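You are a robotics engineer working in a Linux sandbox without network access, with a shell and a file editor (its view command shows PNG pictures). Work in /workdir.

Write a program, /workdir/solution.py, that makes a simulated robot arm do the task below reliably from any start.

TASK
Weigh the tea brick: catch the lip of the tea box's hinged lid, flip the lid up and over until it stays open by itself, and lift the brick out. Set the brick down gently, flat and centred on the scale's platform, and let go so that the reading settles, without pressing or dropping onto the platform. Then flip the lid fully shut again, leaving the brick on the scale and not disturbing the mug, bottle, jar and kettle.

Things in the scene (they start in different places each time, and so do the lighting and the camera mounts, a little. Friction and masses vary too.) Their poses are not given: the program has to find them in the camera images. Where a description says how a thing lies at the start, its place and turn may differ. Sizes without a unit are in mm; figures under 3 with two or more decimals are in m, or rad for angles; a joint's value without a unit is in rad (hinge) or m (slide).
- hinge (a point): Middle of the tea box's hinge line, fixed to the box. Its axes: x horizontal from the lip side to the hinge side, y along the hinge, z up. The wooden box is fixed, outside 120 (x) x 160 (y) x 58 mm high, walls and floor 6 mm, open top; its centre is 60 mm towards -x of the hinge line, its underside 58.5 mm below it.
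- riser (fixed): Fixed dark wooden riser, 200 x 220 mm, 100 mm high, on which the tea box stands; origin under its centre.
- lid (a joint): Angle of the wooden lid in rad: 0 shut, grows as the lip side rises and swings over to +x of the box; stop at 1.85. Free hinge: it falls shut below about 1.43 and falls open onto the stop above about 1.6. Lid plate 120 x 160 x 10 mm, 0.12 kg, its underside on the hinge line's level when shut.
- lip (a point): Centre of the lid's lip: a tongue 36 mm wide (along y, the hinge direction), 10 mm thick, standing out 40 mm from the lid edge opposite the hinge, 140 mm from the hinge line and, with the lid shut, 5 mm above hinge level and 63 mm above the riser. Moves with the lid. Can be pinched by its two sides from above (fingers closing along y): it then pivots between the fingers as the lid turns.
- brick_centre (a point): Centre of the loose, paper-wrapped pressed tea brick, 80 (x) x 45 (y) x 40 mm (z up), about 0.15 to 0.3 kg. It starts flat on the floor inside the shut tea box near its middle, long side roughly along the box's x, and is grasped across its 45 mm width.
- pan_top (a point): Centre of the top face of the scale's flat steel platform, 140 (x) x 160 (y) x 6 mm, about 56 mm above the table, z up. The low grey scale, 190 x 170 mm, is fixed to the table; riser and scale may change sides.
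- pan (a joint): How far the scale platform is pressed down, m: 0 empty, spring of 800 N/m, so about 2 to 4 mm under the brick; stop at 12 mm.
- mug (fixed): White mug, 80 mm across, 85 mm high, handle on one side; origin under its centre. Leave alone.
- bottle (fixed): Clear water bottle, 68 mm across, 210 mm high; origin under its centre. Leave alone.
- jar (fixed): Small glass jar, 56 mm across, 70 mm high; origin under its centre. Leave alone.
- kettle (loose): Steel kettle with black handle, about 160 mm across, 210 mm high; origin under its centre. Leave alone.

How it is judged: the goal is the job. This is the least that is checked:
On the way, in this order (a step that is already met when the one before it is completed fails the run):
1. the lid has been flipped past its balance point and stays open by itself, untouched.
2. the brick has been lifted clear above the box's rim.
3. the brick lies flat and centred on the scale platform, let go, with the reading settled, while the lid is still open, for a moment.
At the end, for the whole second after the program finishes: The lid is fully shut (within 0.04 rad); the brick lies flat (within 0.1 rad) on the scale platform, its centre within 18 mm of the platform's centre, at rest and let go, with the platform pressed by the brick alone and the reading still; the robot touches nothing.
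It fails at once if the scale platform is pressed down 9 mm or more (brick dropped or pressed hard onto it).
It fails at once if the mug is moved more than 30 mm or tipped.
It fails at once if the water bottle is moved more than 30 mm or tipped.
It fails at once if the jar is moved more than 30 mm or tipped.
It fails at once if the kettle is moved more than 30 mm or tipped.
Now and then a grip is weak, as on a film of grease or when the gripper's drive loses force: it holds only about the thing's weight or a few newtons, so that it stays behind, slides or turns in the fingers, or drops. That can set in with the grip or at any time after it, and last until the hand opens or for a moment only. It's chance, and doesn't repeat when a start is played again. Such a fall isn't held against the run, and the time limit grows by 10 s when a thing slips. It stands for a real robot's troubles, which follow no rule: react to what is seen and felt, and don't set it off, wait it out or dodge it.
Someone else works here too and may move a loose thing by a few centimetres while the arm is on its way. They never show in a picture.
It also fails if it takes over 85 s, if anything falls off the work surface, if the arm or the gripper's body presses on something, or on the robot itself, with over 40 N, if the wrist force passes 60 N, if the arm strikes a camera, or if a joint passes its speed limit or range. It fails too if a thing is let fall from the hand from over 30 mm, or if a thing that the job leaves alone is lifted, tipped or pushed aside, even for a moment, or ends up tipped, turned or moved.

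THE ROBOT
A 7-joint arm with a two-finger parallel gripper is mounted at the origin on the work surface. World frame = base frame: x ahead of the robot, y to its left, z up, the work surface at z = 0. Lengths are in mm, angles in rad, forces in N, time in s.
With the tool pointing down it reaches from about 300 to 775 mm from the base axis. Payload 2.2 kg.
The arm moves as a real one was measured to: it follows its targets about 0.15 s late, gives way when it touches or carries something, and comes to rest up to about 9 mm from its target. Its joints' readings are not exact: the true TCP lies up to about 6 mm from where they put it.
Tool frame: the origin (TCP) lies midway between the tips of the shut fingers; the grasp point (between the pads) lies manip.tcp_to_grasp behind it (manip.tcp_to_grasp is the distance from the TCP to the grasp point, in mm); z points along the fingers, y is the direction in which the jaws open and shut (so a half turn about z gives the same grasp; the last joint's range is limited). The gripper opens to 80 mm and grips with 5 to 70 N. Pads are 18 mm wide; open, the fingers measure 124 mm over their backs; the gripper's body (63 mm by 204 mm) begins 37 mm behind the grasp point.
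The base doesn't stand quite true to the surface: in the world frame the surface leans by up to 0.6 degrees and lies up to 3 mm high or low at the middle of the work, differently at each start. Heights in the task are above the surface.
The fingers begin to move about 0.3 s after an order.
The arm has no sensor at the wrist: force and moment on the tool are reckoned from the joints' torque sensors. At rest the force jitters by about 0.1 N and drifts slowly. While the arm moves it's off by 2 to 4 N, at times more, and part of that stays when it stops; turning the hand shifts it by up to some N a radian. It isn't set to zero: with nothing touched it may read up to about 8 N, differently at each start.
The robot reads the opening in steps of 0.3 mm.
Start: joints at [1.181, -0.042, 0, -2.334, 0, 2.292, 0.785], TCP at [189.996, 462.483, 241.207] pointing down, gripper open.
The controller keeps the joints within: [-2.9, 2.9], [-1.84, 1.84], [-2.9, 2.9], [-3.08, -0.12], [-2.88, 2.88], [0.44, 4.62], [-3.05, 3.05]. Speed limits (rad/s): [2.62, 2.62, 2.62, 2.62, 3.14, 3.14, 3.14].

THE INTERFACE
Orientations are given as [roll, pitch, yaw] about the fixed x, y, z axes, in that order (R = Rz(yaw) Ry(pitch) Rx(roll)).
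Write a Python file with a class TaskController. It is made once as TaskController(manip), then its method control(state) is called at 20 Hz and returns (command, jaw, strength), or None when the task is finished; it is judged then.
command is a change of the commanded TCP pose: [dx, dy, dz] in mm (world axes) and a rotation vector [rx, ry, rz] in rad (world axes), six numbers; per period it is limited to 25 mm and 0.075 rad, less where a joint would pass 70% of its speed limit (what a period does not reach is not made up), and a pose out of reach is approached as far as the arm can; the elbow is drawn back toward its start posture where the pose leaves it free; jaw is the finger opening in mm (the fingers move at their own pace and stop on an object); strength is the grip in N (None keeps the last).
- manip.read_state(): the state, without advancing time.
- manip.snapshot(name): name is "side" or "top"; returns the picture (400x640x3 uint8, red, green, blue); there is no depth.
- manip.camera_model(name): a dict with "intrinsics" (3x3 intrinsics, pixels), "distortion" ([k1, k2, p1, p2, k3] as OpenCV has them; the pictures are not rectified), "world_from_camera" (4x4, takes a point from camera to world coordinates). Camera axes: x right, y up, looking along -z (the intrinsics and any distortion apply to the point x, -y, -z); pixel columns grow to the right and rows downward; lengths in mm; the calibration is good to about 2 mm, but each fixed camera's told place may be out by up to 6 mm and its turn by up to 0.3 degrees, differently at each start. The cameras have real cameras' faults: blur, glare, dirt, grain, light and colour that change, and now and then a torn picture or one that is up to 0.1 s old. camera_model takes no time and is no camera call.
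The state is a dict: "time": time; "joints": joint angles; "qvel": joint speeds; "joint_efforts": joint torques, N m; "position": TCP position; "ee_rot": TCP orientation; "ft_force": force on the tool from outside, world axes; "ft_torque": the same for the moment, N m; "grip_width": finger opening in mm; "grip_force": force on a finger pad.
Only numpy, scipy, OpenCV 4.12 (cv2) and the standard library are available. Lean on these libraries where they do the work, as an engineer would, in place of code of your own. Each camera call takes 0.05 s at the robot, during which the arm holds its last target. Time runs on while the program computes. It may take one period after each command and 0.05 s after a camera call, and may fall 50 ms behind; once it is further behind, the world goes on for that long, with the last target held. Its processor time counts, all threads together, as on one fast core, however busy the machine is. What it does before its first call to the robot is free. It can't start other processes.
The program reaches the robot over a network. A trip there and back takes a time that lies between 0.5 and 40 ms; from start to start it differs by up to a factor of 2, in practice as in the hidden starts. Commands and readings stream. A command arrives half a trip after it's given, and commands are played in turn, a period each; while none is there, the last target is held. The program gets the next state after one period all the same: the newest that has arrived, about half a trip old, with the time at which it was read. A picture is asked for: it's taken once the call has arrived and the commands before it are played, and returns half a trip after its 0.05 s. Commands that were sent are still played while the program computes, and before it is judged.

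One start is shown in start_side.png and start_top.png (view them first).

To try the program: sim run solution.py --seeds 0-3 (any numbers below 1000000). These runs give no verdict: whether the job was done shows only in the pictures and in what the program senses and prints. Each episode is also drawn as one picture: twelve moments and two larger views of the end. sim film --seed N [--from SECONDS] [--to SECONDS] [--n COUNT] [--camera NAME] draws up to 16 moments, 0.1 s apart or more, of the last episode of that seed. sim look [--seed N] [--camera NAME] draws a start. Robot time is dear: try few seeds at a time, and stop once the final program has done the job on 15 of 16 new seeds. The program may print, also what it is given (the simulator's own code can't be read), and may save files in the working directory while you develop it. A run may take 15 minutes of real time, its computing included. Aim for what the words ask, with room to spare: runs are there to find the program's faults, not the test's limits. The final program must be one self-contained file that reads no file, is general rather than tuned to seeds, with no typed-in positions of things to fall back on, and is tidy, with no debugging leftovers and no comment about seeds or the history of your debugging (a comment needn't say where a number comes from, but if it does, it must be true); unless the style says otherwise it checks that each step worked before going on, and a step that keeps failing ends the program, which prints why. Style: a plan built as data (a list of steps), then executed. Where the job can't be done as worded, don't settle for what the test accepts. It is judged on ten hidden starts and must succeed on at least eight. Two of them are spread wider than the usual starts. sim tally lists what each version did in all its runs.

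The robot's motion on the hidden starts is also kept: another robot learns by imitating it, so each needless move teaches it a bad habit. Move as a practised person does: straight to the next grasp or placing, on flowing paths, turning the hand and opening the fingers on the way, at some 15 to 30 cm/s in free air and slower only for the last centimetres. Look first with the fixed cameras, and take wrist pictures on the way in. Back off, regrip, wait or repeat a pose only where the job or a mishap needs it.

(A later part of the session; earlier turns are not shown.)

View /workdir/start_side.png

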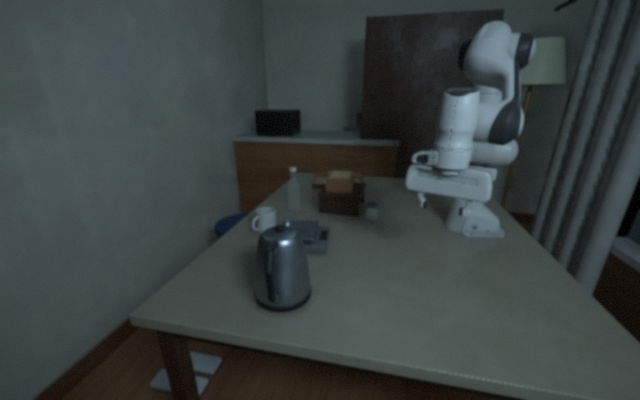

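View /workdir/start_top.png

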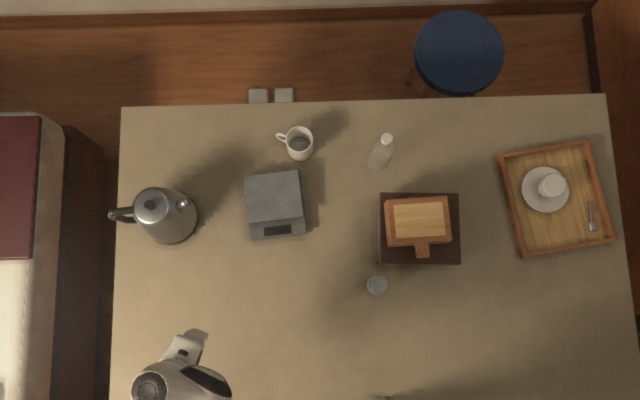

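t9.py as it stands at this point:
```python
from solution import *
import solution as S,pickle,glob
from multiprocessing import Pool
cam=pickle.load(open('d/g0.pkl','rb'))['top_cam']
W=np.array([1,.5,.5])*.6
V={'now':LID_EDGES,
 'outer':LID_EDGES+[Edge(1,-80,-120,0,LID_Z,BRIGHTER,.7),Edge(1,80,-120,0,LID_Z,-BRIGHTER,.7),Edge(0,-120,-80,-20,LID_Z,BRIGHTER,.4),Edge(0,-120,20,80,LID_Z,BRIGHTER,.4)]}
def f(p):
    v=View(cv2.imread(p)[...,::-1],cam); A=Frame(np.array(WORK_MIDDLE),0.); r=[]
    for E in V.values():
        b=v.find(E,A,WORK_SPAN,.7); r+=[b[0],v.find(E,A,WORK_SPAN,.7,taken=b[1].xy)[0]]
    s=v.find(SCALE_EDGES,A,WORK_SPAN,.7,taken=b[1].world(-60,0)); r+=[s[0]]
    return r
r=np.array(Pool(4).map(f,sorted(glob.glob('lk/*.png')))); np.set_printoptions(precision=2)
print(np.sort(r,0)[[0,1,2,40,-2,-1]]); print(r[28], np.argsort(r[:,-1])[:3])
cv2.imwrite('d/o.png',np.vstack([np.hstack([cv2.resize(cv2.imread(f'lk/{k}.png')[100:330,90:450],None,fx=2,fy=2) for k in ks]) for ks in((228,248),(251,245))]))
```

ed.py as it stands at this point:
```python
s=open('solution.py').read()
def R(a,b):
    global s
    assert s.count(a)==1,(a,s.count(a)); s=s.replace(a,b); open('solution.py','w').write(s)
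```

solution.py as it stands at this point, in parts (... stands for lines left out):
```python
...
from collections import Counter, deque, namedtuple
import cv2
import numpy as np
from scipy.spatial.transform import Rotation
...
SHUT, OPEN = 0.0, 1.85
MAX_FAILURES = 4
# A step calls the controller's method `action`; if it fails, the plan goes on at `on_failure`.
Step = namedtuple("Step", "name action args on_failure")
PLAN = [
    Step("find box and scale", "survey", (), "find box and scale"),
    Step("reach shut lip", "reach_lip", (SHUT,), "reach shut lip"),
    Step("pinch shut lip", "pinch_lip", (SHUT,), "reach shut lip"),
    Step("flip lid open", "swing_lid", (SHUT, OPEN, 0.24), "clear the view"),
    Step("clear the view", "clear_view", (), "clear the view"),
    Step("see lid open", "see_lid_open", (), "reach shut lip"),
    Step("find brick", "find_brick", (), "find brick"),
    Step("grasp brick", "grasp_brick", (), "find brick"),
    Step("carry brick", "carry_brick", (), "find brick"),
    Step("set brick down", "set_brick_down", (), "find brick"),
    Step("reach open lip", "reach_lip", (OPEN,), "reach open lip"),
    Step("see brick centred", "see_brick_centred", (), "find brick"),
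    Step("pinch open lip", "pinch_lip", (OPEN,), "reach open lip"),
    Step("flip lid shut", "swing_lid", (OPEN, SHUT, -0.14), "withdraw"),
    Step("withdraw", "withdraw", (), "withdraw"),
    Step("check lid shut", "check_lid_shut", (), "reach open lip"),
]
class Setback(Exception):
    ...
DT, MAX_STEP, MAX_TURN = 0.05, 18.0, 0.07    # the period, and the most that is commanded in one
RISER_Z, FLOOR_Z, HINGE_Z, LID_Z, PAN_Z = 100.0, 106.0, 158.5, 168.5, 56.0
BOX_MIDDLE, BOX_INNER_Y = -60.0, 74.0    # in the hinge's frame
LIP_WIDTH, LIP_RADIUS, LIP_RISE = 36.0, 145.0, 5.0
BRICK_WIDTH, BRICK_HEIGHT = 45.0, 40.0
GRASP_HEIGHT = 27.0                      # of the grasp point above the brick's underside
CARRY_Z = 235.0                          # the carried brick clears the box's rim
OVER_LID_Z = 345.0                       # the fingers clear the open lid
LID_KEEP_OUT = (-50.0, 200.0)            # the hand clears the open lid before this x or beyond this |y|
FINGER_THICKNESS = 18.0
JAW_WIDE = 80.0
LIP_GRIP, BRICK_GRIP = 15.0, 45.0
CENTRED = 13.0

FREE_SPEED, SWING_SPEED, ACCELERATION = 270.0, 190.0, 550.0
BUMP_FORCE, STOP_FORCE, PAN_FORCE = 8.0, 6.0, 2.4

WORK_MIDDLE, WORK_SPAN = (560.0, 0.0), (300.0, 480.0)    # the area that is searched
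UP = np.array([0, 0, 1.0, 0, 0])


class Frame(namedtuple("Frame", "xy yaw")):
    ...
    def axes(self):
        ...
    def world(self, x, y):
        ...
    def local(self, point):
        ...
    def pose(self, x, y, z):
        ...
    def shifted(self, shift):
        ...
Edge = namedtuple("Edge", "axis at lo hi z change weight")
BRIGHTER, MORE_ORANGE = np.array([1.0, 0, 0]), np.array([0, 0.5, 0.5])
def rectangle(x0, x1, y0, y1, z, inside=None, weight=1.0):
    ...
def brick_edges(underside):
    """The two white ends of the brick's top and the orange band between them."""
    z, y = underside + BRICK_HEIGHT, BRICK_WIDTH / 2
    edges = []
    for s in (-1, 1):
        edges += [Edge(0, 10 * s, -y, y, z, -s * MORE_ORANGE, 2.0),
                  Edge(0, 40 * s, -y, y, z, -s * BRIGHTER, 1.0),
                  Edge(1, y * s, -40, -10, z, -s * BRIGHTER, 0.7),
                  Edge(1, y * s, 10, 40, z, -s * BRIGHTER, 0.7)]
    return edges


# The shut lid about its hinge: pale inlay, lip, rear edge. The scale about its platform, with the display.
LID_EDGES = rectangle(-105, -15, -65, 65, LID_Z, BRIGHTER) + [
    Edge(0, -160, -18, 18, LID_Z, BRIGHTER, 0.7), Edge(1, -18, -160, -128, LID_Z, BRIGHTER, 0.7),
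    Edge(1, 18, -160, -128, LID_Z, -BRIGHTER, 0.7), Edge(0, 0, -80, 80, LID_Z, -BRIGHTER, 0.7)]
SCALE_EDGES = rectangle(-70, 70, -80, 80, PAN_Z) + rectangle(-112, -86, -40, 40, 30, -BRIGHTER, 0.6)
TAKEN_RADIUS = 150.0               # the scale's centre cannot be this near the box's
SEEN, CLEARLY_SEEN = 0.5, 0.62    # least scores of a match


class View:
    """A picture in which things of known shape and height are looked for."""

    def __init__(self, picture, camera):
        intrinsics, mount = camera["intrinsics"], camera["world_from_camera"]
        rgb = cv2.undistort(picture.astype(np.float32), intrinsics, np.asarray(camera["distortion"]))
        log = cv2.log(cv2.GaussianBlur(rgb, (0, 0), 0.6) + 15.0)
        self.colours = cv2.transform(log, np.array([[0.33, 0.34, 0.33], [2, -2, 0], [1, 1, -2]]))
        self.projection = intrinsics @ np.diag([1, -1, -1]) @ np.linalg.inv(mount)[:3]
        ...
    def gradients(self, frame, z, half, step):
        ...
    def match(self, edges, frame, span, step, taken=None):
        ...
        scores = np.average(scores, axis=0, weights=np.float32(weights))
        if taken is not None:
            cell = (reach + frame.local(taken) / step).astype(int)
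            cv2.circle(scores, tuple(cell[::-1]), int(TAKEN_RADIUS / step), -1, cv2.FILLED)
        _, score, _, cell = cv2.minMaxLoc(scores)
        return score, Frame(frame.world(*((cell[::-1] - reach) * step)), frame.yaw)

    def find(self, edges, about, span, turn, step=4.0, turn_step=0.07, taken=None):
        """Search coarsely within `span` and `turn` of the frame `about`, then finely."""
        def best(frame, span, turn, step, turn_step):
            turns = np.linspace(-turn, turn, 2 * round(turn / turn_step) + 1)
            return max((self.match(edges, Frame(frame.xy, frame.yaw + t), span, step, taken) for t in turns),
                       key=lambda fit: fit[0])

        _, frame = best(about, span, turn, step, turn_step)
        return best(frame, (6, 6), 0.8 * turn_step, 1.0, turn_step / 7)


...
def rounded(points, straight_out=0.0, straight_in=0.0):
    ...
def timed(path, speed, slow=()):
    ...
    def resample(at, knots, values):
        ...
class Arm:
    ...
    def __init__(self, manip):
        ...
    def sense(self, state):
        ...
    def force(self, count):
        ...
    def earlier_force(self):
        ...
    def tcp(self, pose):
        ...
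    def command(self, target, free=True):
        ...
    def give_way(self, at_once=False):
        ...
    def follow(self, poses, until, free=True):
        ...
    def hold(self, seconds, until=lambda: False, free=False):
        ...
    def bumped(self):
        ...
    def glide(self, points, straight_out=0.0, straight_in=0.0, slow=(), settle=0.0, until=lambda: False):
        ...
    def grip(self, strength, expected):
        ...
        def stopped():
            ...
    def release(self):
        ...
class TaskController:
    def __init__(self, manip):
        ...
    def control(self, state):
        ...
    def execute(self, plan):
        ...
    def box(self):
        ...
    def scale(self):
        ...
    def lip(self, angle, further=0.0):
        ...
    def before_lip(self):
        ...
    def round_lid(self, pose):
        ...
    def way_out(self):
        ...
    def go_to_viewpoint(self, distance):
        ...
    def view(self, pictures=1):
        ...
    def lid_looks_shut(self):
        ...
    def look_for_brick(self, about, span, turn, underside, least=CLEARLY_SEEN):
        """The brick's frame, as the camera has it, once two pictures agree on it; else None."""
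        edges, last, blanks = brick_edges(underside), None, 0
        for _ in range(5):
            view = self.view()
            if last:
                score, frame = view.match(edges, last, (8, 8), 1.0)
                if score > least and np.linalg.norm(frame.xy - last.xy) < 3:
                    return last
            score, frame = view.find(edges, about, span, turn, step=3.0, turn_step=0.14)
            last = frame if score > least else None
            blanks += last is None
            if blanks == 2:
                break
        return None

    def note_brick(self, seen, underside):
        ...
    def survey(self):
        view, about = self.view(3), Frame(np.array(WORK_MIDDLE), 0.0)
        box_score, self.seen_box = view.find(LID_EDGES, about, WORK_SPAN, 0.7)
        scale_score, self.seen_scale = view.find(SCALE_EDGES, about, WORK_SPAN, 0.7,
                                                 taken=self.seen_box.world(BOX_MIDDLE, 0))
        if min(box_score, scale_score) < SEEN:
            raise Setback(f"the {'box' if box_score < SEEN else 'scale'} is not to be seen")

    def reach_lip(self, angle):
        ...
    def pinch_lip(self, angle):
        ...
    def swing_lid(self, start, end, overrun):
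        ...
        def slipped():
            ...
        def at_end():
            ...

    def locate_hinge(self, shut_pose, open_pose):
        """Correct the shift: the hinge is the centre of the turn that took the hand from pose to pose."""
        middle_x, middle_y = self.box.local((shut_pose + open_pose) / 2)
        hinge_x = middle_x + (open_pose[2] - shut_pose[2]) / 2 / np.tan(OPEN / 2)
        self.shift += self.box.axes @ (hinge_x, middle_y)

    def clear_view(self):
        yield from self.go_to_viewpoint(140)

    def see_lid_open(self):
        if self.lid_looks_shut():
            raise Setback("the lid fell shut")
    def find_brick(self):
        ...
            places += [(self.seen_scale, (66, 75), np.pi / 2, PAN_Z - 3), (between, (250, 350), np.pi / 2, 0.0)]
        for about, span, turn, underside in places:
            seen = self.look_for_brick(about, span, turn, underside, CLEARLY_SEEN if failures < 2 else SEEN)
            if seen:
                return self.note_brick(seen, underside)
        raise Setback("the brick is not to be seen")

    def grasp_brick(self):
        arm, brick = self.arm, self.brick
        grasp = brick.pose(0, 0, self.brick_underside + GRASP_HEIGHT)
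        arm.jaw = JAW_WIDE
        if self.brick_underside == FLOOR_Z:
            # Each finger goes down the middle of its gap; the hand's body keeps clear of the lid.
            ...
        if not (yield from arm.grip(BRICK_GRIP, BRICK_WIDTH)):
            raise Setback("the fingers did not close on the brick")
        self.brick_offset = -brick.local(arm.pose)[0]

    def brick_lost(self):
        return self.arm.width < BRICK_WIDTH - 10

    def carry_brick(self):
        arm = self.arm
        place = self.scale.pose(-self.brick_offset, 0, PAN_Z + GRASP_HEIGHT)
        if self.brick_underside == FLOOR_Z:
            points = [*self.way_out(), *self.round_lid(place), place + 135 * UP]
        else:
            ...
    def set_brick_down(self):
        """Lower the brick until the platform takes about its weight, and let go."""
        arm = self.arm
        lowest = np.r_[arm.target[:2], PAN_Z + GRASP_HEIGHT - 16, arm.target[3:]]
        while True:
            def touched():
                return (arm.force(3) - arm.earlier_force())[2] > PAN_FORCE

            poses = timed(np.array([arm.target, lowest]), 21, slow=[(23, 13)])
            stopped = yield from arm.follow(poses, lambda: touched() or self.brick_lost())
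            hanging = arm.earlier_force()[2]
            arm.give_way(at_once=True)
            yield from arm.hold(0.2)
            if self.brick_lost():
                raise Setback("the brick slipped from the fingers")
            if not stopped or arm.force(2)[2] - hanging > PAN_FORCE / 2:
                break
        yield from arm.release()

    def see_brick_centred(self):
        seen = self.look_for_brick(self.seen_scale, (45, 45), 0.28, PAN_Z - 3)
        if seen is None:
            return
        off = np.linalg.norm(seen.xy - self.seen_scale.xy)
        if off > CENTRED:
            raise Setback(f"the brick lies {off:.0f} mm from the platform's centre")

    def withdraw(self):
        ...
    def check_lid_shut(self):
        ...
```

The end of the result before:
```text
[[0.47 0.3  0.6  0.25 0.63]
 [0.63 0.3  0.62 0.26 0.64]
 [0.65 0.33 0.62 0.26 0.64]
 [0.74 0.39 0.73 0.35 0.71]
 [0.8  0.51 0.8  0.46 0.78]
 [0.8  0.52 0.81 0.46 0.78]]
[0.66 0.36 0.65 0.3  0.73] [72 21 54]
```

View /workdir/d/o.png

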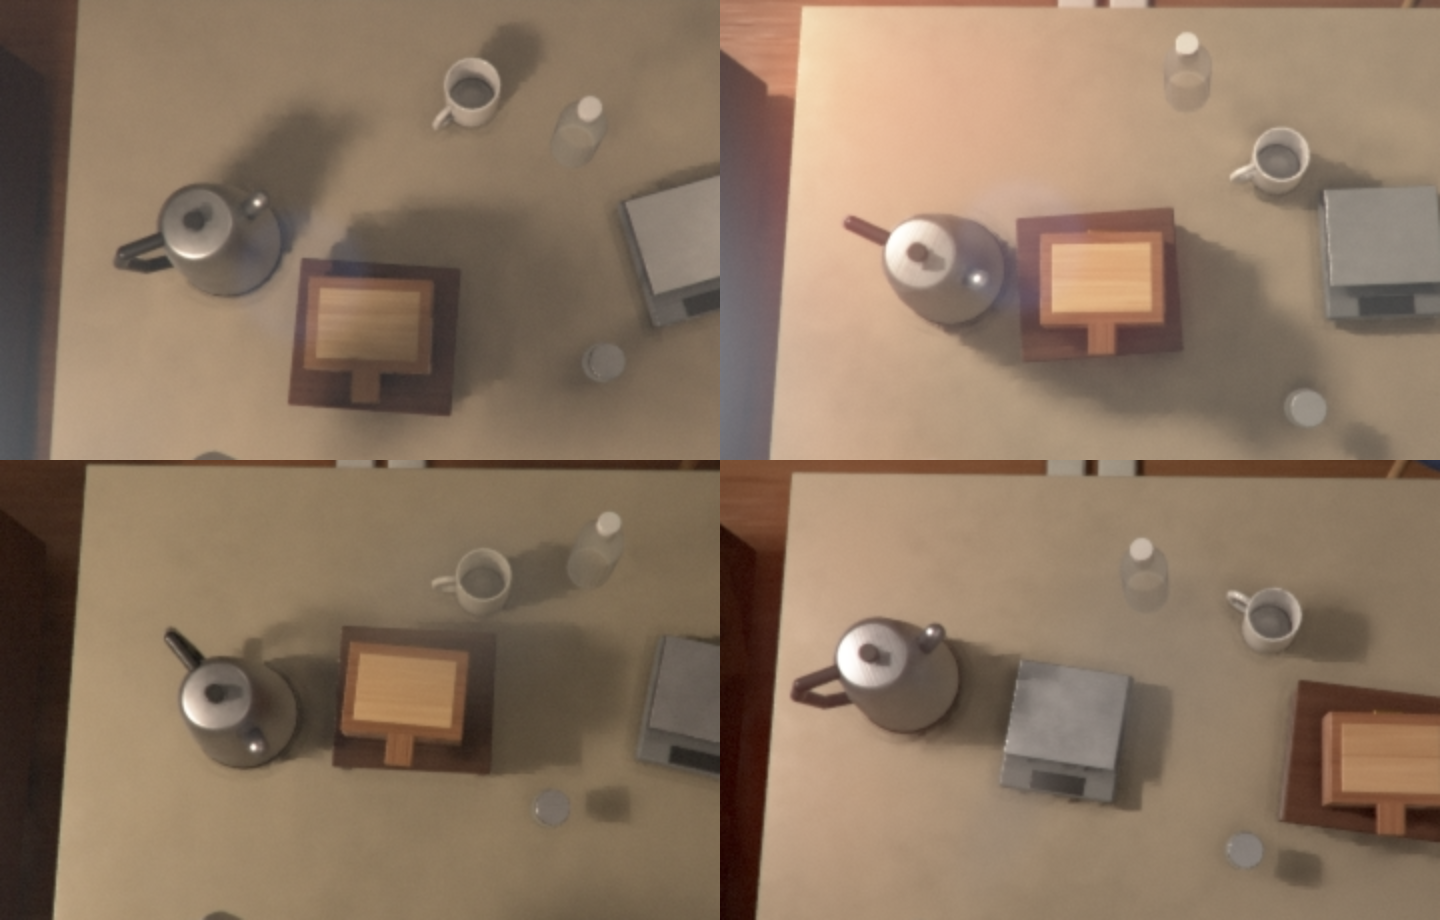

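```bash
cd /workdir; cat >> t9.py <<'E'
ks=np.argsort(r[:,0])[:3]; o=[]
for k in ks:
    im=cv2.imread(f'lk/{200+k}.png'); v=View(im[...,::-1],cam); A=Frame(np.array(WORK_MIDDLE),0.); big=cv2.resize(im,None,fx=6,fy=6,interpolation=cv2.INTER_CUBIC)
    for E,c in zip(V.values(),((0,0,255),(0,255,0))):
        sc,F=v.find(E,A,WORK_SPAN,.7); print(200+k,sc,F)
        for e in E:
            ps=[v.projection@np.r_[F.world(*np.roll([e.at,u],e.axis)),e.z,1] for u in(e.lo,e.hi)]; ps=[tuple((p[:2]/p[2]*6+2.5).astype(int)) for p in ps]; cv2.line(big,*ps,c,1)
    x,y=ps[0]; o.append(big[y-400:y+200,x-220:x+380])
cv2.imwrite('d/o.png',np.hstack(o))
E
python3 t9.py
```

View /workdir/d/o.png

```text
[[0.47 0.3  0.6  0.25 0.63]
 [0.63 0.3  0.62 0.26 0.64]
 [0.65 0.33 0.62 0.26 0.64]
 [0.74 0.39 0.73 0.35 0.71]
 [0.8  0.51 0.8  0.46 0.78]
 [0.8  0.52 0.81 0.46 0.78]]
[0.66 0.36 0.65 0.3  0.73] [72 21 54]
247 0.4687883257865906 Frame(xy=array([533.93, 244.04]), yaw=np.float64(-0.01866666666666667))
247 0.670649528503418 Frame(xy=array([527.81, 271.22]), yaw=np.float64(0.1679999999999999))
219 0.6281006932258606 Frame(xy=array([ 542.54, -184.23]), yaw=np.float64(0.14933333333333323))
219 0.6354687213897705 Frame(xy=array([ 542.39, -183.24]), yaw=np.float64(0.14933333333333323))
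239 0.648037850856781 Frame(xy=array([623.16,  94.94]), yaw=np.float64(-0.2006666666666667))
239 0.6539949178695679 Frame(xy=array([623.31,  95.97]), yaw=np.float64(-0.18200000000000002))
```

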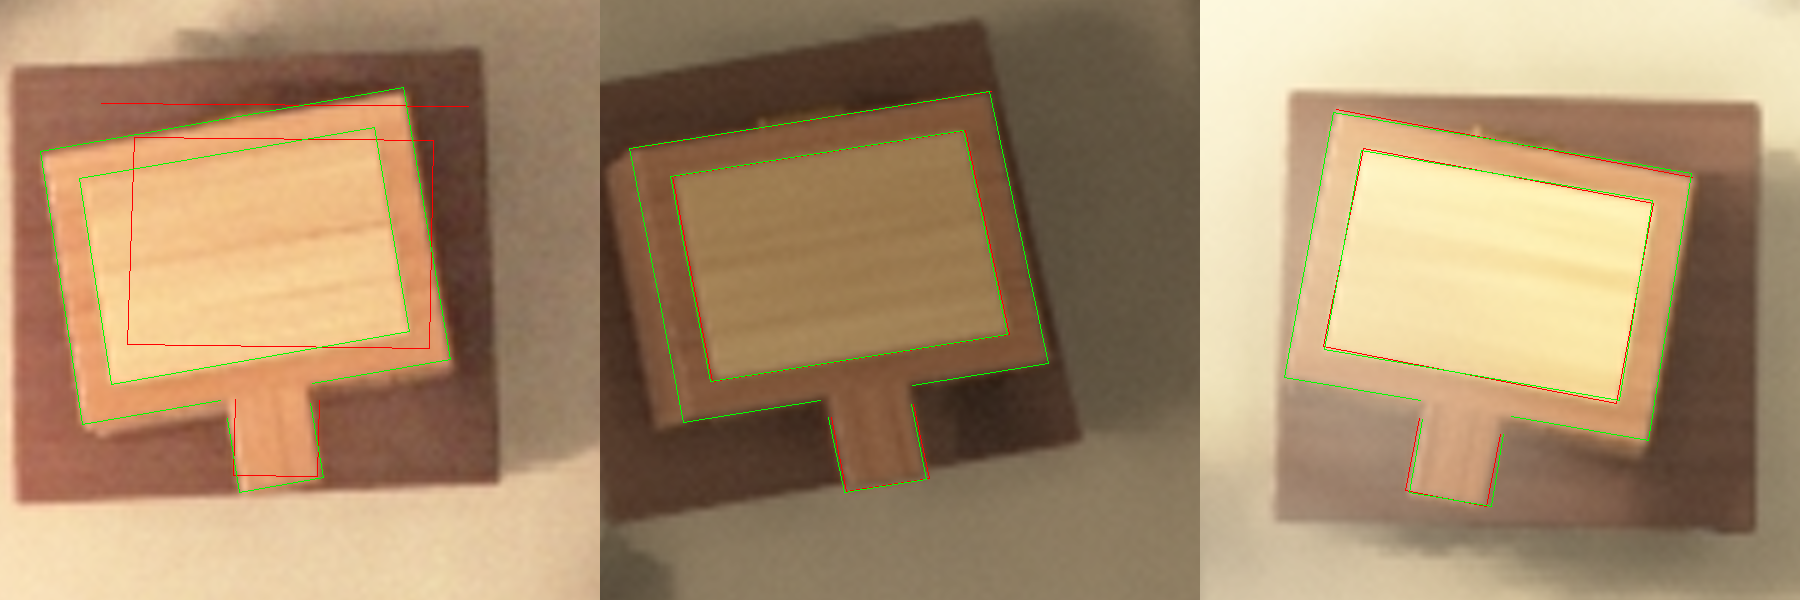

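```bash
cd /workdir; python3 - <<'E'
from ed import R
a=open('solution.py').read()
i=a.index("# The shut lid about"); j=a.index("SCALE_EDGES =")
R(a[i:j],'''# The shut lid about its hinge: pale inlay, plate, lip.
LID_EDGES = (rectangle(-105, -15, -65, 65, LID_Z, BRIGHTER) + rectangle(-120, 0, -80, 80, LID_Z, BRIGHTER, 0.7)
             + [e for e in rectangle(-160, -128, -18, 18, LID_Z, BRIGHTER, 0.7) if e.at != -128])
# The scale about its platform: platform, dark display.
''')
R('''TAKEN_RADIUS = 150.0               # the scale's centre cannot be this near the box's
SEEN, CLEARLY_SEEN = 0.5, 0.62    # least scores of a match
''','''TAKEN_RADIUS = 150.0               # the scale's centre cannot be this near the box's
SEEN, CLEARLY_SEEN = 0.48, 0.62    # least scores of a match

# One pass of a search: how far it shifts (x, y) and turns the model, and in what steps.
Pass = namedtuple("Pass", "span step turn turn_step")
SURVEY_PASSES = [Pass(WORK_SPAN, 4.0, 0.7, 0.07), Pass((32, 32), 2.0, 0.24, 0.04), Pass((4, 4), 1.0, 0.03, 0.01)]
''')
a=open('solution.py').read()
i=a.index("    def find(self"); j=a.index("\n\n# ------",i)
R(a[i:j],'''    def find(self, edges, frame, passes, taken=None):
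        """Score and frame of the best fit, each pass searching about the result of the one before."""
        for span, step, turn, turn_step in passes:
            yaws = frame.yaw + np.linspace(-turn, turn, 2 * round(turn / turn_step) + 1)
            fits = [self.match(edges, Frame(frame.xy, yaw), span, step, taken) for yaw in yaws]
            score, frame = max(fits, key=lambda fit: fit[0])
        return score, frame
''')
R("view.find(edges, about, span, turn, step=3.0, turn_step=0.14)","view.find(edges, about, passes)")
R('''        edges, last, blanks = brick_edges(underside), None, 0
''','''        edges, last, blanks = brick_edges(underside), None, 0
        passes = [Pass(span, 3.0, turn, 0.14), Pass((6, 6), 1.0, 0.12, 0.02)]
''')
R("view.find(LID_EDGES, about, WORK_SPAN, 0.7)","view.find(LID_EDGES, about, SURVEY_PASSES)")
R('''about, WORK_SPAN, 0.7,
''','''about, SURVEY_PASSES,
''')
R("8.0, 6.0, 2.4","8.0, 6.0, 2.2")
a=open('solution.py').read()
i=a.index("        while True:\n            def touched"); j=a.index("    def see_brick_centred")
R(a[i:j],'''        hanging = None    # the force with the brick hanging free, kept from the first touch on

        def touched():
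            return arm.force(3)[2] - (arm.earlier_force()[2] if hanging is None else hanging) > PAN_FORCE

        while True:
            poses = timed(np.array([arm.target, lowest]), 21, slow=[(23, 13)])
            stopped = yield from arm.follow(poses, lambda: touched() or self.brick_lost())
            if hanging is None:
                hanging = arm.earlier_force()[2]
            arm.give_way(at_once=True)
            yield from arm.hold(0.2)
            if self.brick_lost():
                raise Setback("the brick slipped from the fingers")
            # The force is truer at rest. A brick that meets no resistance is sliding in a weak grip.
            if not stopped or arm.force(2)[2] - hanging > PAN_FORCE / 2:
                break
        yield from arm.release()

''')
R('''        if seen is None:
            return
''','''        if seen is None:
            print("The brick's place on the platform is not in clear view; going by touch.")
            return
''')
E
cat > t10.py <<'E'
from solution import *
import pickle,glob,time
from multiprocessing import Pool
cam=pickle.load(open('d/g0.pkl','rb'))['top_cam']
def f(p):
    t=time.time(); v=View(cv2.imread(p)[...,::-1],cam); A=Frame(np.array(WORK_MIDDLE),0.)
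    b=v.find(LID_EDGES,A,SURVEY_PASSES); s=v.find(SCALE_EDGES,A,SURVEY_PASSES,taken=b[1].world(-60,0)); t=time.time()-t
    ims=[]
    for F,z,off in((b[1],168.5,-70),(s[1],56,-20)):
        g=np.stack(np.meshgrid(np.arange(-110,110,2.)+off,np.arange(-110,110,2.),indexing='ij'),-1)@F.axes.T+F.xy
        q=np.dstack([g,np.full(g.shape[:2],z),np.ones(g.shape[:2])])@v.projection.T; q=(q[...,:2]/q[...,2:]).astype(np.float32)
        im=cv2.remap(cv2.imread(p),q[...,0],q[...,1],1); 
        for x in((-120,0) if z>100 else(-70,70)):
            for y in(-80,80): cv2.circle(im,((y+110)//2,(x-off+110)//2),1,(0,255,0),-1)
        ims.append(im)
    return b[0],s[0],t,np.hstack(ims)
r=Pool(4).map(f,sorted(glob.glob('lk/*.png'))); print(np.sort([x[:3] for x in r],0)[[0,1,2,40,-1]].round(2))
cv2.imwrite('d/o.png',np.vstack([np.hstack([x[3] for x in r[i:i+8]]) for i in range(0,80,8)]))
E
python3 t10.py
cat > fault.py <<'E'

_B2=TaskController
class TaskController(_B2):
    done=False; n=0; pull=np.zeros(3)
    def control(s,st):
        kind,par=FAULT
        if kind=='moved' and not s.done and s.brick is None and s.tag=='clear_view':
            s.done=True; nb=s.note_brick
            def w(seen,u): s.note_brick=nb; nb(Frame(seen.world(0,par),seen.yaw),u)
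            s.note_brick=w
        r=super().control(st)
        if r is None or s.done: return r
        if kind=='off' and s.tag=='grasp_brick' and s.arm.jaw==0:
            s.done=True; sc=s.carry_brick
            def w(): s.carry_brick=sc; s.brick_offset+=par; return sc()
            s.carry_brick=w
        if kind=='drop' and s.tag=='carry_brick':
            y=abs(s.box.local(s.arm.target)[1])
            if y>par*abs(s.box.local(s.scale.xy)[1]) or s.n:
                s.n+=1; s.done=s.n>3; r=(r[0],56.,r[2])
        if kind in('lid','lid2') and s.tag=='swing_lid' and (s.brick is None)==(kind=='lid'):
            x=s.box.local(s.arm.target)[0]; z=s.arm.target[2]-HINGE_Z; a=np.arctan2(z,-x)
            if (a>par if kind=='lid' else a<par) or s.n:
                s.n+=1; s.done=s.n>3; s.arm.trim[:3]+=9*np.r_[s.box.axes[:,0]*x,z]/np.hypot(x,z)
                if s.done:
                    rel=s.arm.release
                    def w(): s.arm.release=rel; s.arm.target=s.arm.target+s.arm.trim; s.arm.trim[:]=0; return rel()
                    s.arm.release=w
        return r
E
cat > f.sh <<'E'
(cat solution.py devtail.py; echo "FAULT=('$2',$3)"; cat fault.py) > dev_$2.py; echo "== $2 $3"; sim run dev_$2.py --seeds $1 | grep -v -e z168 -e z56 -e '^1 run' -e printed
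E
sh f.sh 248 lid 0.8; sh f.sh 247 lid2 1.9;  sh f.sh 208 off 20; sh f.sh 251 moved 24; sh f.sh 245 drop 0.3
```

View /workdir/d/o.png

```text
[[0.6  0.63 0.62]
 [0.61 0.64 0.63]
 [0.62 0.64 0.64]
 [0.73 0.71 0.81]
 [0.81 0.78 0.95]]
== lid 0.8
seed 248: ran (25.61 s, 0.61 s of it while the program computed)
  peaks (forces smoothed over 0.04 s; joint_speed as a share of its limit): {'wrist_N': 25.51, 'joint_speed': 0.3}
       find z146 score 0.69 [502.9 270.2] 0.17
       find z93 score 0.70 [ 590.1 -128.2] 0.06
    Done: the brick is on the scale and the lid is shut.
    survey 0.0 | reach_lip 0.0 | pinch_lip 3.2 | swing_lid 4.1 | clear_view 7.3 | see_lid_open 8.8 | find_brick 8.8 | grasp_brick 8.8 | carry_brick 11.5 | set_brick_down 14.3 | reach_lip 17.0 | see_brick_centred 19.8 | pinch_lip 19.8 | swing_lid 20.8 | withdraw 23.4 | check_lid_shut 24.3
    shift [ 6.1 -0.8] offset 0.2
    release z 81.3 rise 3.2 weight 1.9
    r56_58
seed 248 drawn, picture: /workdir/pics/film_48_248.png
== lid2 1.9
seed 247: ran (27.28 s, 0.25 s of it while the program computed)
  peaks (forces smoothed over 0.04 s; joint_speed as a share of its limit): {'wrist_N': 22.38, 'joint_speed': 0.31}
       find z146 score 0.81 [464.6 254.6] 0.13
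       find z93 score 0.71 [ 528.  -297.2] 0.16
    flip lid shut: the lid's stop was not felt
    Done: the brick is on the scale and the lid is shut.
    survey 0.0 | reach_lip 0.0 | pinch_lip 2.7 | swing_lid 3.6 | clear_view 6.3 | see_lid_open 7.8 | find_brick 7.8 | grasp_brick 7.8 | carry_brick 10.5 | set_brick_down 13.9 | reach_lip 16.7 | see_brick_centred 20.0 | pinch_lip 20.0 | swing_lid 21.1 | withdraw 24.2 | check_lid_shut 25.9
    shift [ 2.4 -6.3] offset -0.8
    release z 80.4 rise 3.1 weight 1.7
    r51_52
seed 247 drawn, picture: /workdir/pics/film_49_247.png
== off 20
seed 208: ran (37.29 s, 0.38 s of it while the program computed)
  peaks (forces smoothed over 0.04 s; joint_speed as a share of its limit): {'wrist_N': 16.81, 'joint_speed': 0.35}
       find z146 score 0.81 [476.8 157.9] -0.09
       find z93 score 0.73 [ 653.8 -119.9] 0.29
    see brick centred: the brick lies 20 mm from the platform's centre
       find z146 score 0.33 [485.9  82.5] -0.17
       find z146 score 0.34 [486.2  85.4] -0.23
       find z93 score 0.73 [ 653.8 -119.9] 0.29
       find z93 score 0.73 [ 674.9 -113.7] 0.29
    Done: the brick is on the scale and the lid is shut.
    survey 0.0 | reach_lip 0.0 | pinch_lip 3.3 | swing_lid 4.2 | clear_view 6.9 | see_lid_open 8.3 | find_brick 8.3 | grasp_brick 8.3 | carry_brick 10.9 | set_brick_down 13.8 | reach_lip 16.2 | see_brick_centred 19.0 | find_brick 19.0 | grasp_brick 20.6 | carry_brick 25.0 | set_brick_down 26.1 | reach_lip 28.6 | see_brick_centred 31.4 | pinch_lip 31.4 | swing_lid 32.4 | withdraw 35.1 | check_lid_shut 36.0
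    shift [ 3.6 -2.7] offset -1.9
    release z 84.4 rise -0.1 weight 0.8
    r53_67
seed 208 drawn, picture: /workdir/pics/film_50_208.png
== moved 24
seed 251: ran (28.46 s, 0.42 s of it while the program computed)
  peaks (forces smoothed over 0.04 s; joint_speed as a share of its limit): {'wrist_N': 14.3, 'joint_speed': 0.32}
       find z146 score 0.77 [561.1 232.2] -0.16
    grasp brick: the hand bumped into something
       find z146 score 0.77 [562.1 232. ] -0.14
       find z93 score 0.73 [ 597.2 -195. ] -0.25
    Done: the brick is on the scale and the lid is shut.
    survey 0.0 | reach_lip 0.0 | pinch_lip 3.3 | swing_lid 4.2 | clear_view 6.9 | see_lid_open 8.4 | find_brick 8.4 | grasp_brick 8.4 | find_brick 10.2 | grasp_brick 11.7 | carry_brick 14.3 | set_brick_down 17.2 | reach_lip 19.6 | see_brick_centred 22.5 | pinch_lip 22.5 | swing_lid 23.6 | withdraw 26.2 | check_lid_shut 27.1
    shift [ 2.6 -6.4] offset -0.7
    release z 85.2 rise 2.1 weight 1.3
    r62_59
seed 251 drawn, picture: /workdir/pics/film_51_251.png
== drop 0.3
seed 245: ran (39.04 s, 0.6 s of it while the program computed)
  peaks (forces smoothed over 0.04 s; joint_speed as a share of its limit): {'wrist_N': 15.96, 'joint_speed': 0.28}
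       find z146 score 0.78 [ 489.6 -134. ] 0.11
    carry brick: the brick slipped from the fingers
       find z146 score 0.41 [ 498.2 -189.7] 0.67
       find z146 score 0.43 [ 500.7 -189. ] 0.67
       find z93 score 0.25 [565.7 352.6] -0.09
       find z93 score 0.25 [565.7 352.6] -0.11
       find z40 score 0.72 [540.3  69.8] -0.063
    grasp brick: the hand bumped into something
       find z146 score 0.42 [ 495.2 -190.8] 0.67
       find z146 score 0.43 [ 498.5 -190.7] 0.67
       find z93 score 0.26 [565.7 352.6] -0.11
       find z93 score 0.25 [565.7 352.6] -0.11
       find z40 score 0.72 [540.3  69.8] -0.063
    grasp brick: the hand bumped into something
       find z146 score 0.41 [ 495.2 -190.8] 0.67
       find z146 score 0.41 [ 498.5 -190.7] 0.67
       find z93 score 0.25 [565.7 352.6] -0.09
       find z93 score 0.25 [566.7 352.5] -0.09
       find z40 score 0.72 [540.3  69.8] -0.063
    grasp brick: the hand bumped into something
       find z146 score 0.42 [ 498.8 -190.5] 0.67
       find z146 score 0.43 [ 494.3 -190.2] 0.67
       find z93 score 0.26 [565.7 352.6] -0.11
       find z93 score 0.25 [565.7 352.6] -0.11
       find z40 score 0.72 [540.3  69.8] -0.063
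    grasp brick: the hand bumped into something
    Giving up: 'grasp brick' failed 4 times.
    survey 0.0 | reach_lip 0.0 | pinch_lip 4.1 | swing_lid 5.0 | clear_view 7.7 | see_lid_open 9.2 | find_brick 9.2 | grasp_brick 9.2 | carry_brick 11.9 | find_brick 13.8 | grasp_brick 17.2 | find_brick 20.3 | grasp_brick 23.0 | find_brick 26.1 | grasp_brick 28.8 | find_brick 31.9 | grasp_brick 34.6
    shift [ 0.1 -1.5] offset -0.5
    r55_56
seed 245 drawn, picture: /workdir/pics/film_52_245.png
```

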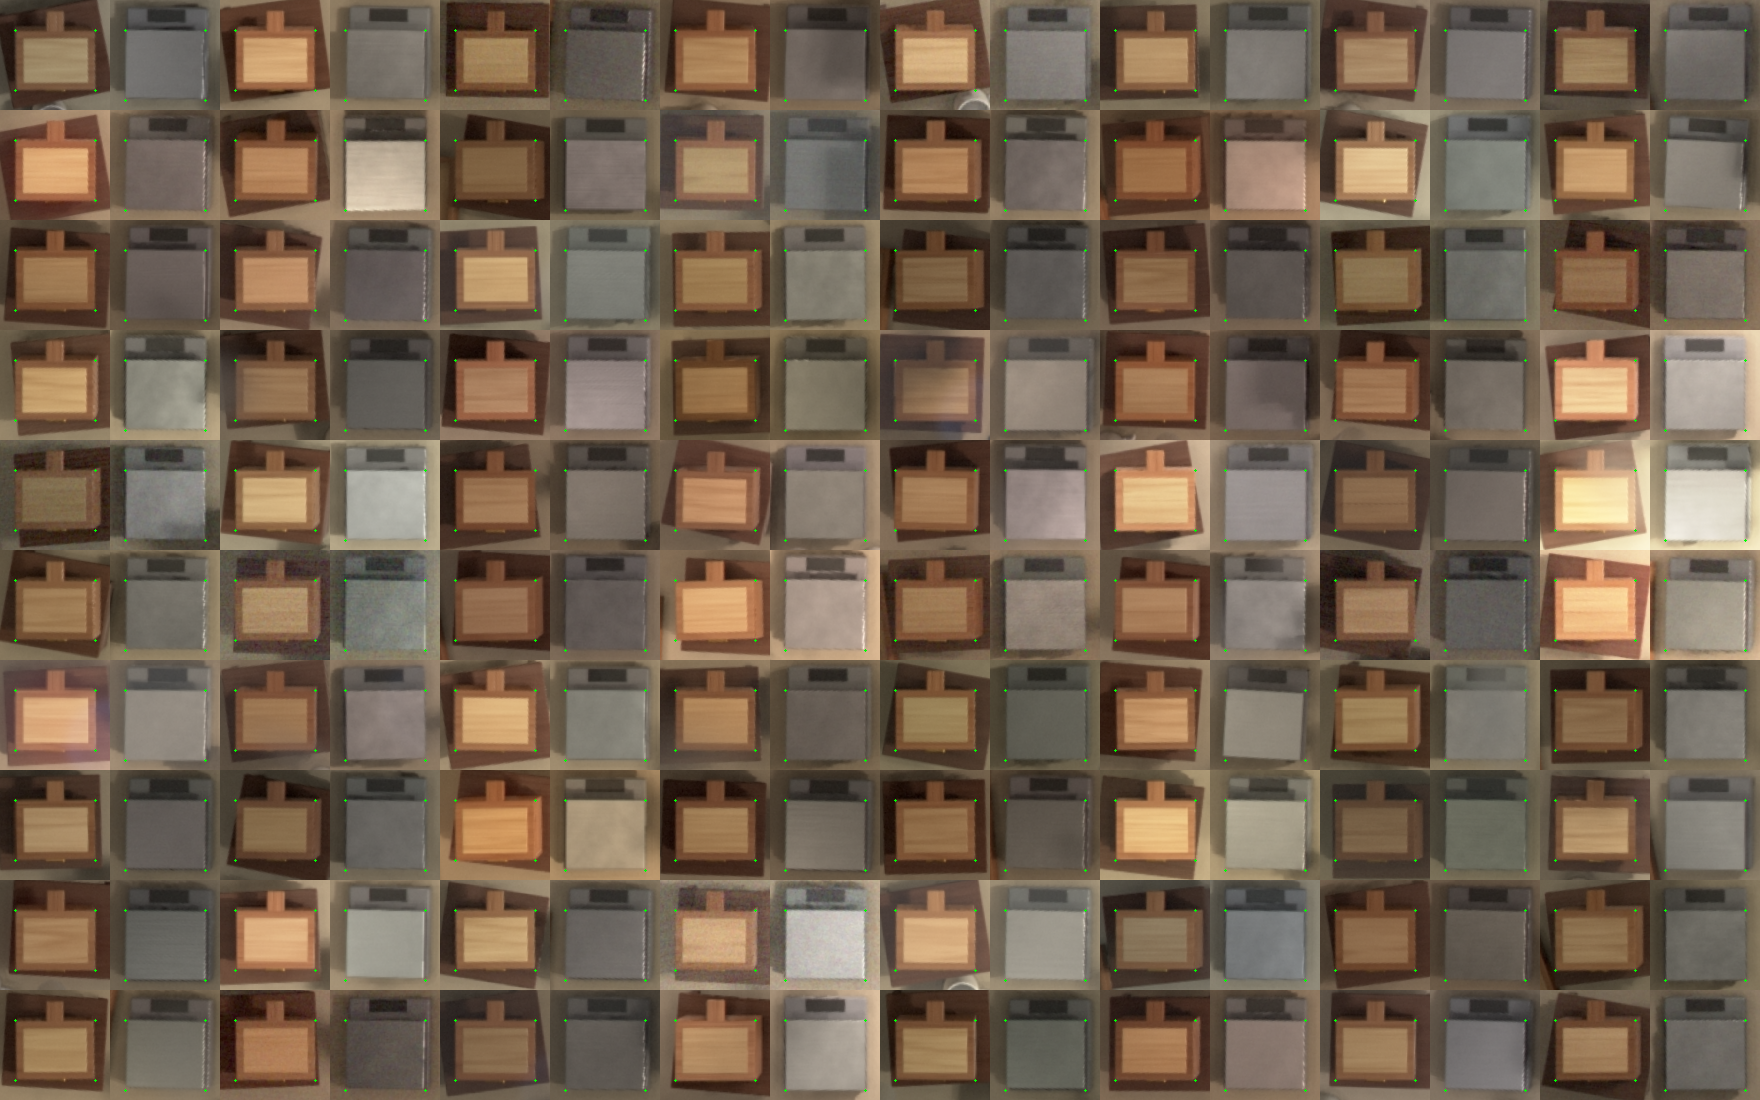

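```bash
cd /workdir; python3 - <<'E'
s=open('fault.py').read(); i=s.index("                s.n+=1; s.done=s.n>3; s.arm.trim"); 
open('fault.py','w').write(s[:i]+"                s.n+=1; s.done=s.n>9; r=(r[0],50.,r[2])\n        return r\n")
E
sh f.sh 266 lid 0.5; sh f.sh 235 lid2 2.5; sh f.sh 213 drop 0.5; python3 - <<'E'
import pickle,glob,numpy as np
for f in glob.glob('d/r*.pkl'):
    L=pickle.load(open(f,'rb'))['log']; t0=None; out=[]
    for a,b in zip(L,L[1:]):
        if b['tag']!=a['tag'] and b['tag'] in('carry_brick','swing_lid'): t0=b['time']
        S=15 if b['tag']=='swing_lid' else 45
        if b['tag'] in('carry_brick','swing_lid','set_brick_down') and b['jaw']==0 and b['grip_force']<.7*S: out.append((b['tag'][:5],round(b['time']-t0,2),round(b['grip_force'])))
    if out: print(f,out[0],out[-1],len(out))
E
```

View /workdir/pics/film_52_245.png

```text
== lid 0.5
seed 266: ran (32.23 s, 0.42 s of it while the program computed)
  peaks (forces smoothed over 0.04 s; joint_speed as a share of its limit): {'wrist_N': 15.03, 'joint_speed': 0.37}
    flip lid open: the lip slipped from the fingers
    see lid open: the lid fell shut
       find z146 score 0.80 [473.8 310.4] 0.11
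       find z93 score 0.70 [ 483.8 -290.2] 0.22
    Done: the brick is on the scale and the lid is shut.
    survey 0.0 | reach_lip 0.0 | pinch_lip 2.9 | swing_lid 3.8 | clear_view 6.2 | see_lid_open 7.6 | reach_lip 7.6 | pinch_lip 9.2 | swing_lid 10.1 | clear_view 12.8 | see_lid_open 14.2 | find_brick 14.2 | grasp_brick 14.2 | carry_brick 16.9 | set_brick_down 20.4 | reach_lip 22.9 | see_brick_centred 26.4 | pinch_lip 26.4 | swing_lid 27.4 | withdraw 30.0 | check_lid_shut 30.9
    shift [ 0.4 -7.2] offset 0.1
    release z 81.6 rise 3.2 weight 1.7
    r53_48
seed 266 drawn, picture: /workdir/pics/film_53_266.png
== lid2 2.5
seed 235: ran (31.88 s, 0.37 s of it while the program computed)
  peaks (forces smoothed over 0.04 s; joint_speed as a share of its limit): {'wrist_N': 13.86, 'joint_speed': 0.33}
       find z146 score 0.79 [ 649.8 -123. ] 0.03
       find z93 score 0.75 [657.4  88.4] -0.09
    flip lid shut: the lip slipped from the fingers
    check lid shut: the lid is still open
       find z93 score 0.75 [658.4  88.3] -0.09
    Done: the brick is on the scale and the lid is shut.
    survey 0.0 | reach_lip 0.0 | pinch_lip 4.2 | swing_lid 5.2 | clear_view 7.9 | see_lid_open 9.4 | find_brick 9.4 | grasp_brick 9.4 | carry_brick 12.2 | set_brick_down 14.6 | reach_lip 17.2 | see_brick_centred 19.7 | pinch_lip 19.7 | swing_lid 20.7 | withdraw 22.6 | check_lid_shut 24.0 | reach_lip 24.0 | see_brick_centred 25.7 | pinch_lip 25.7 | swing_lid 26.8 | withdraw 29.7 | check_lid_shut 30.6
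    shift [-4.2 -6.4] offset -1.0
    release z 83.1 rise 3.0 weight 1.3
    r71_65
seed 235 drawn, picture: /workdir/pics/film_54_235.png
== drop 0.5
seed 213: ran (36.89 s, 0.5 s of it while the program computed)
  peaks (forces smoothed over 0.04 s; joint_speed as a share of its limit): {'wrist_N': 15.73, 'joint_speed': 0.34}
       find z146 score 0.79 [ 596.8 -228.3] -0.14
    carry brick: the brick slipped from the fingers
       find z146 score 0.24 [ 594.  -236.4] 0.52
       find z146 score 0.26 [ 600.9 -247.7] -0.04
       find z93 score 0.28 [563.7 326.8] -0.22
       find z93 score 0.28 [563.7 326.8] -0.22
       find z40 score 0.75 [496.8 105.9] -0.163
       find z93 score 0.71 [530.4 279.3] -0.22
    Done: the brick is on the scale and the lid is shut.
    survey 0.0 | reach_lip 0.0 | pinch_lip 4.5 | swing_lid 5.4 | clear_view 8.3 | see_lid_open 9.8 | find_brick 9.8 | grasp_brick 9.8 | carry_brick 12.5 | find_brick 14.9 | grasp_brick 18.9 | carry_brick 23.2 | set_brick_down 25.0 | reach_lip 27.6 | see_brick_centred 30.9 | pinch_lip 30.9 | swing_lid 31.9 | withdraw 34.7 | check_lid_shut 35.6
    shift [  2.5 -10.3] offset -1.4
    release z 82.2 rise 3.4 weight 1.1
    r65_52
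seed 213 drawn, picture: /workdir/pics/film_55_213.png
d/r50_56.pkl ('carry', 2.15, 16) ('carry', 2.15, 16) 1
d/r61_52.pkl ('carry', 0.1, 21) ('carry', 0.55, 0) 10
d/r71_65.pkl ('swing', 0.35, 0) ('swing', 1.05, 0) 15
d/r66_62.pkl ('carry', 0.1, 19) ('carry', 0.55, 0) 10
d/r65_52.pkl ('carry', 1.95, 0) ('carry', 2.35, 0) 9
d/r53_48.pkl ('swing', 0.85, 0) ('swing', 1.55, 0) 15
d/r55_56.pkl ('carry', 1.5, 0) ('carry', 1.9, 0) 9
```

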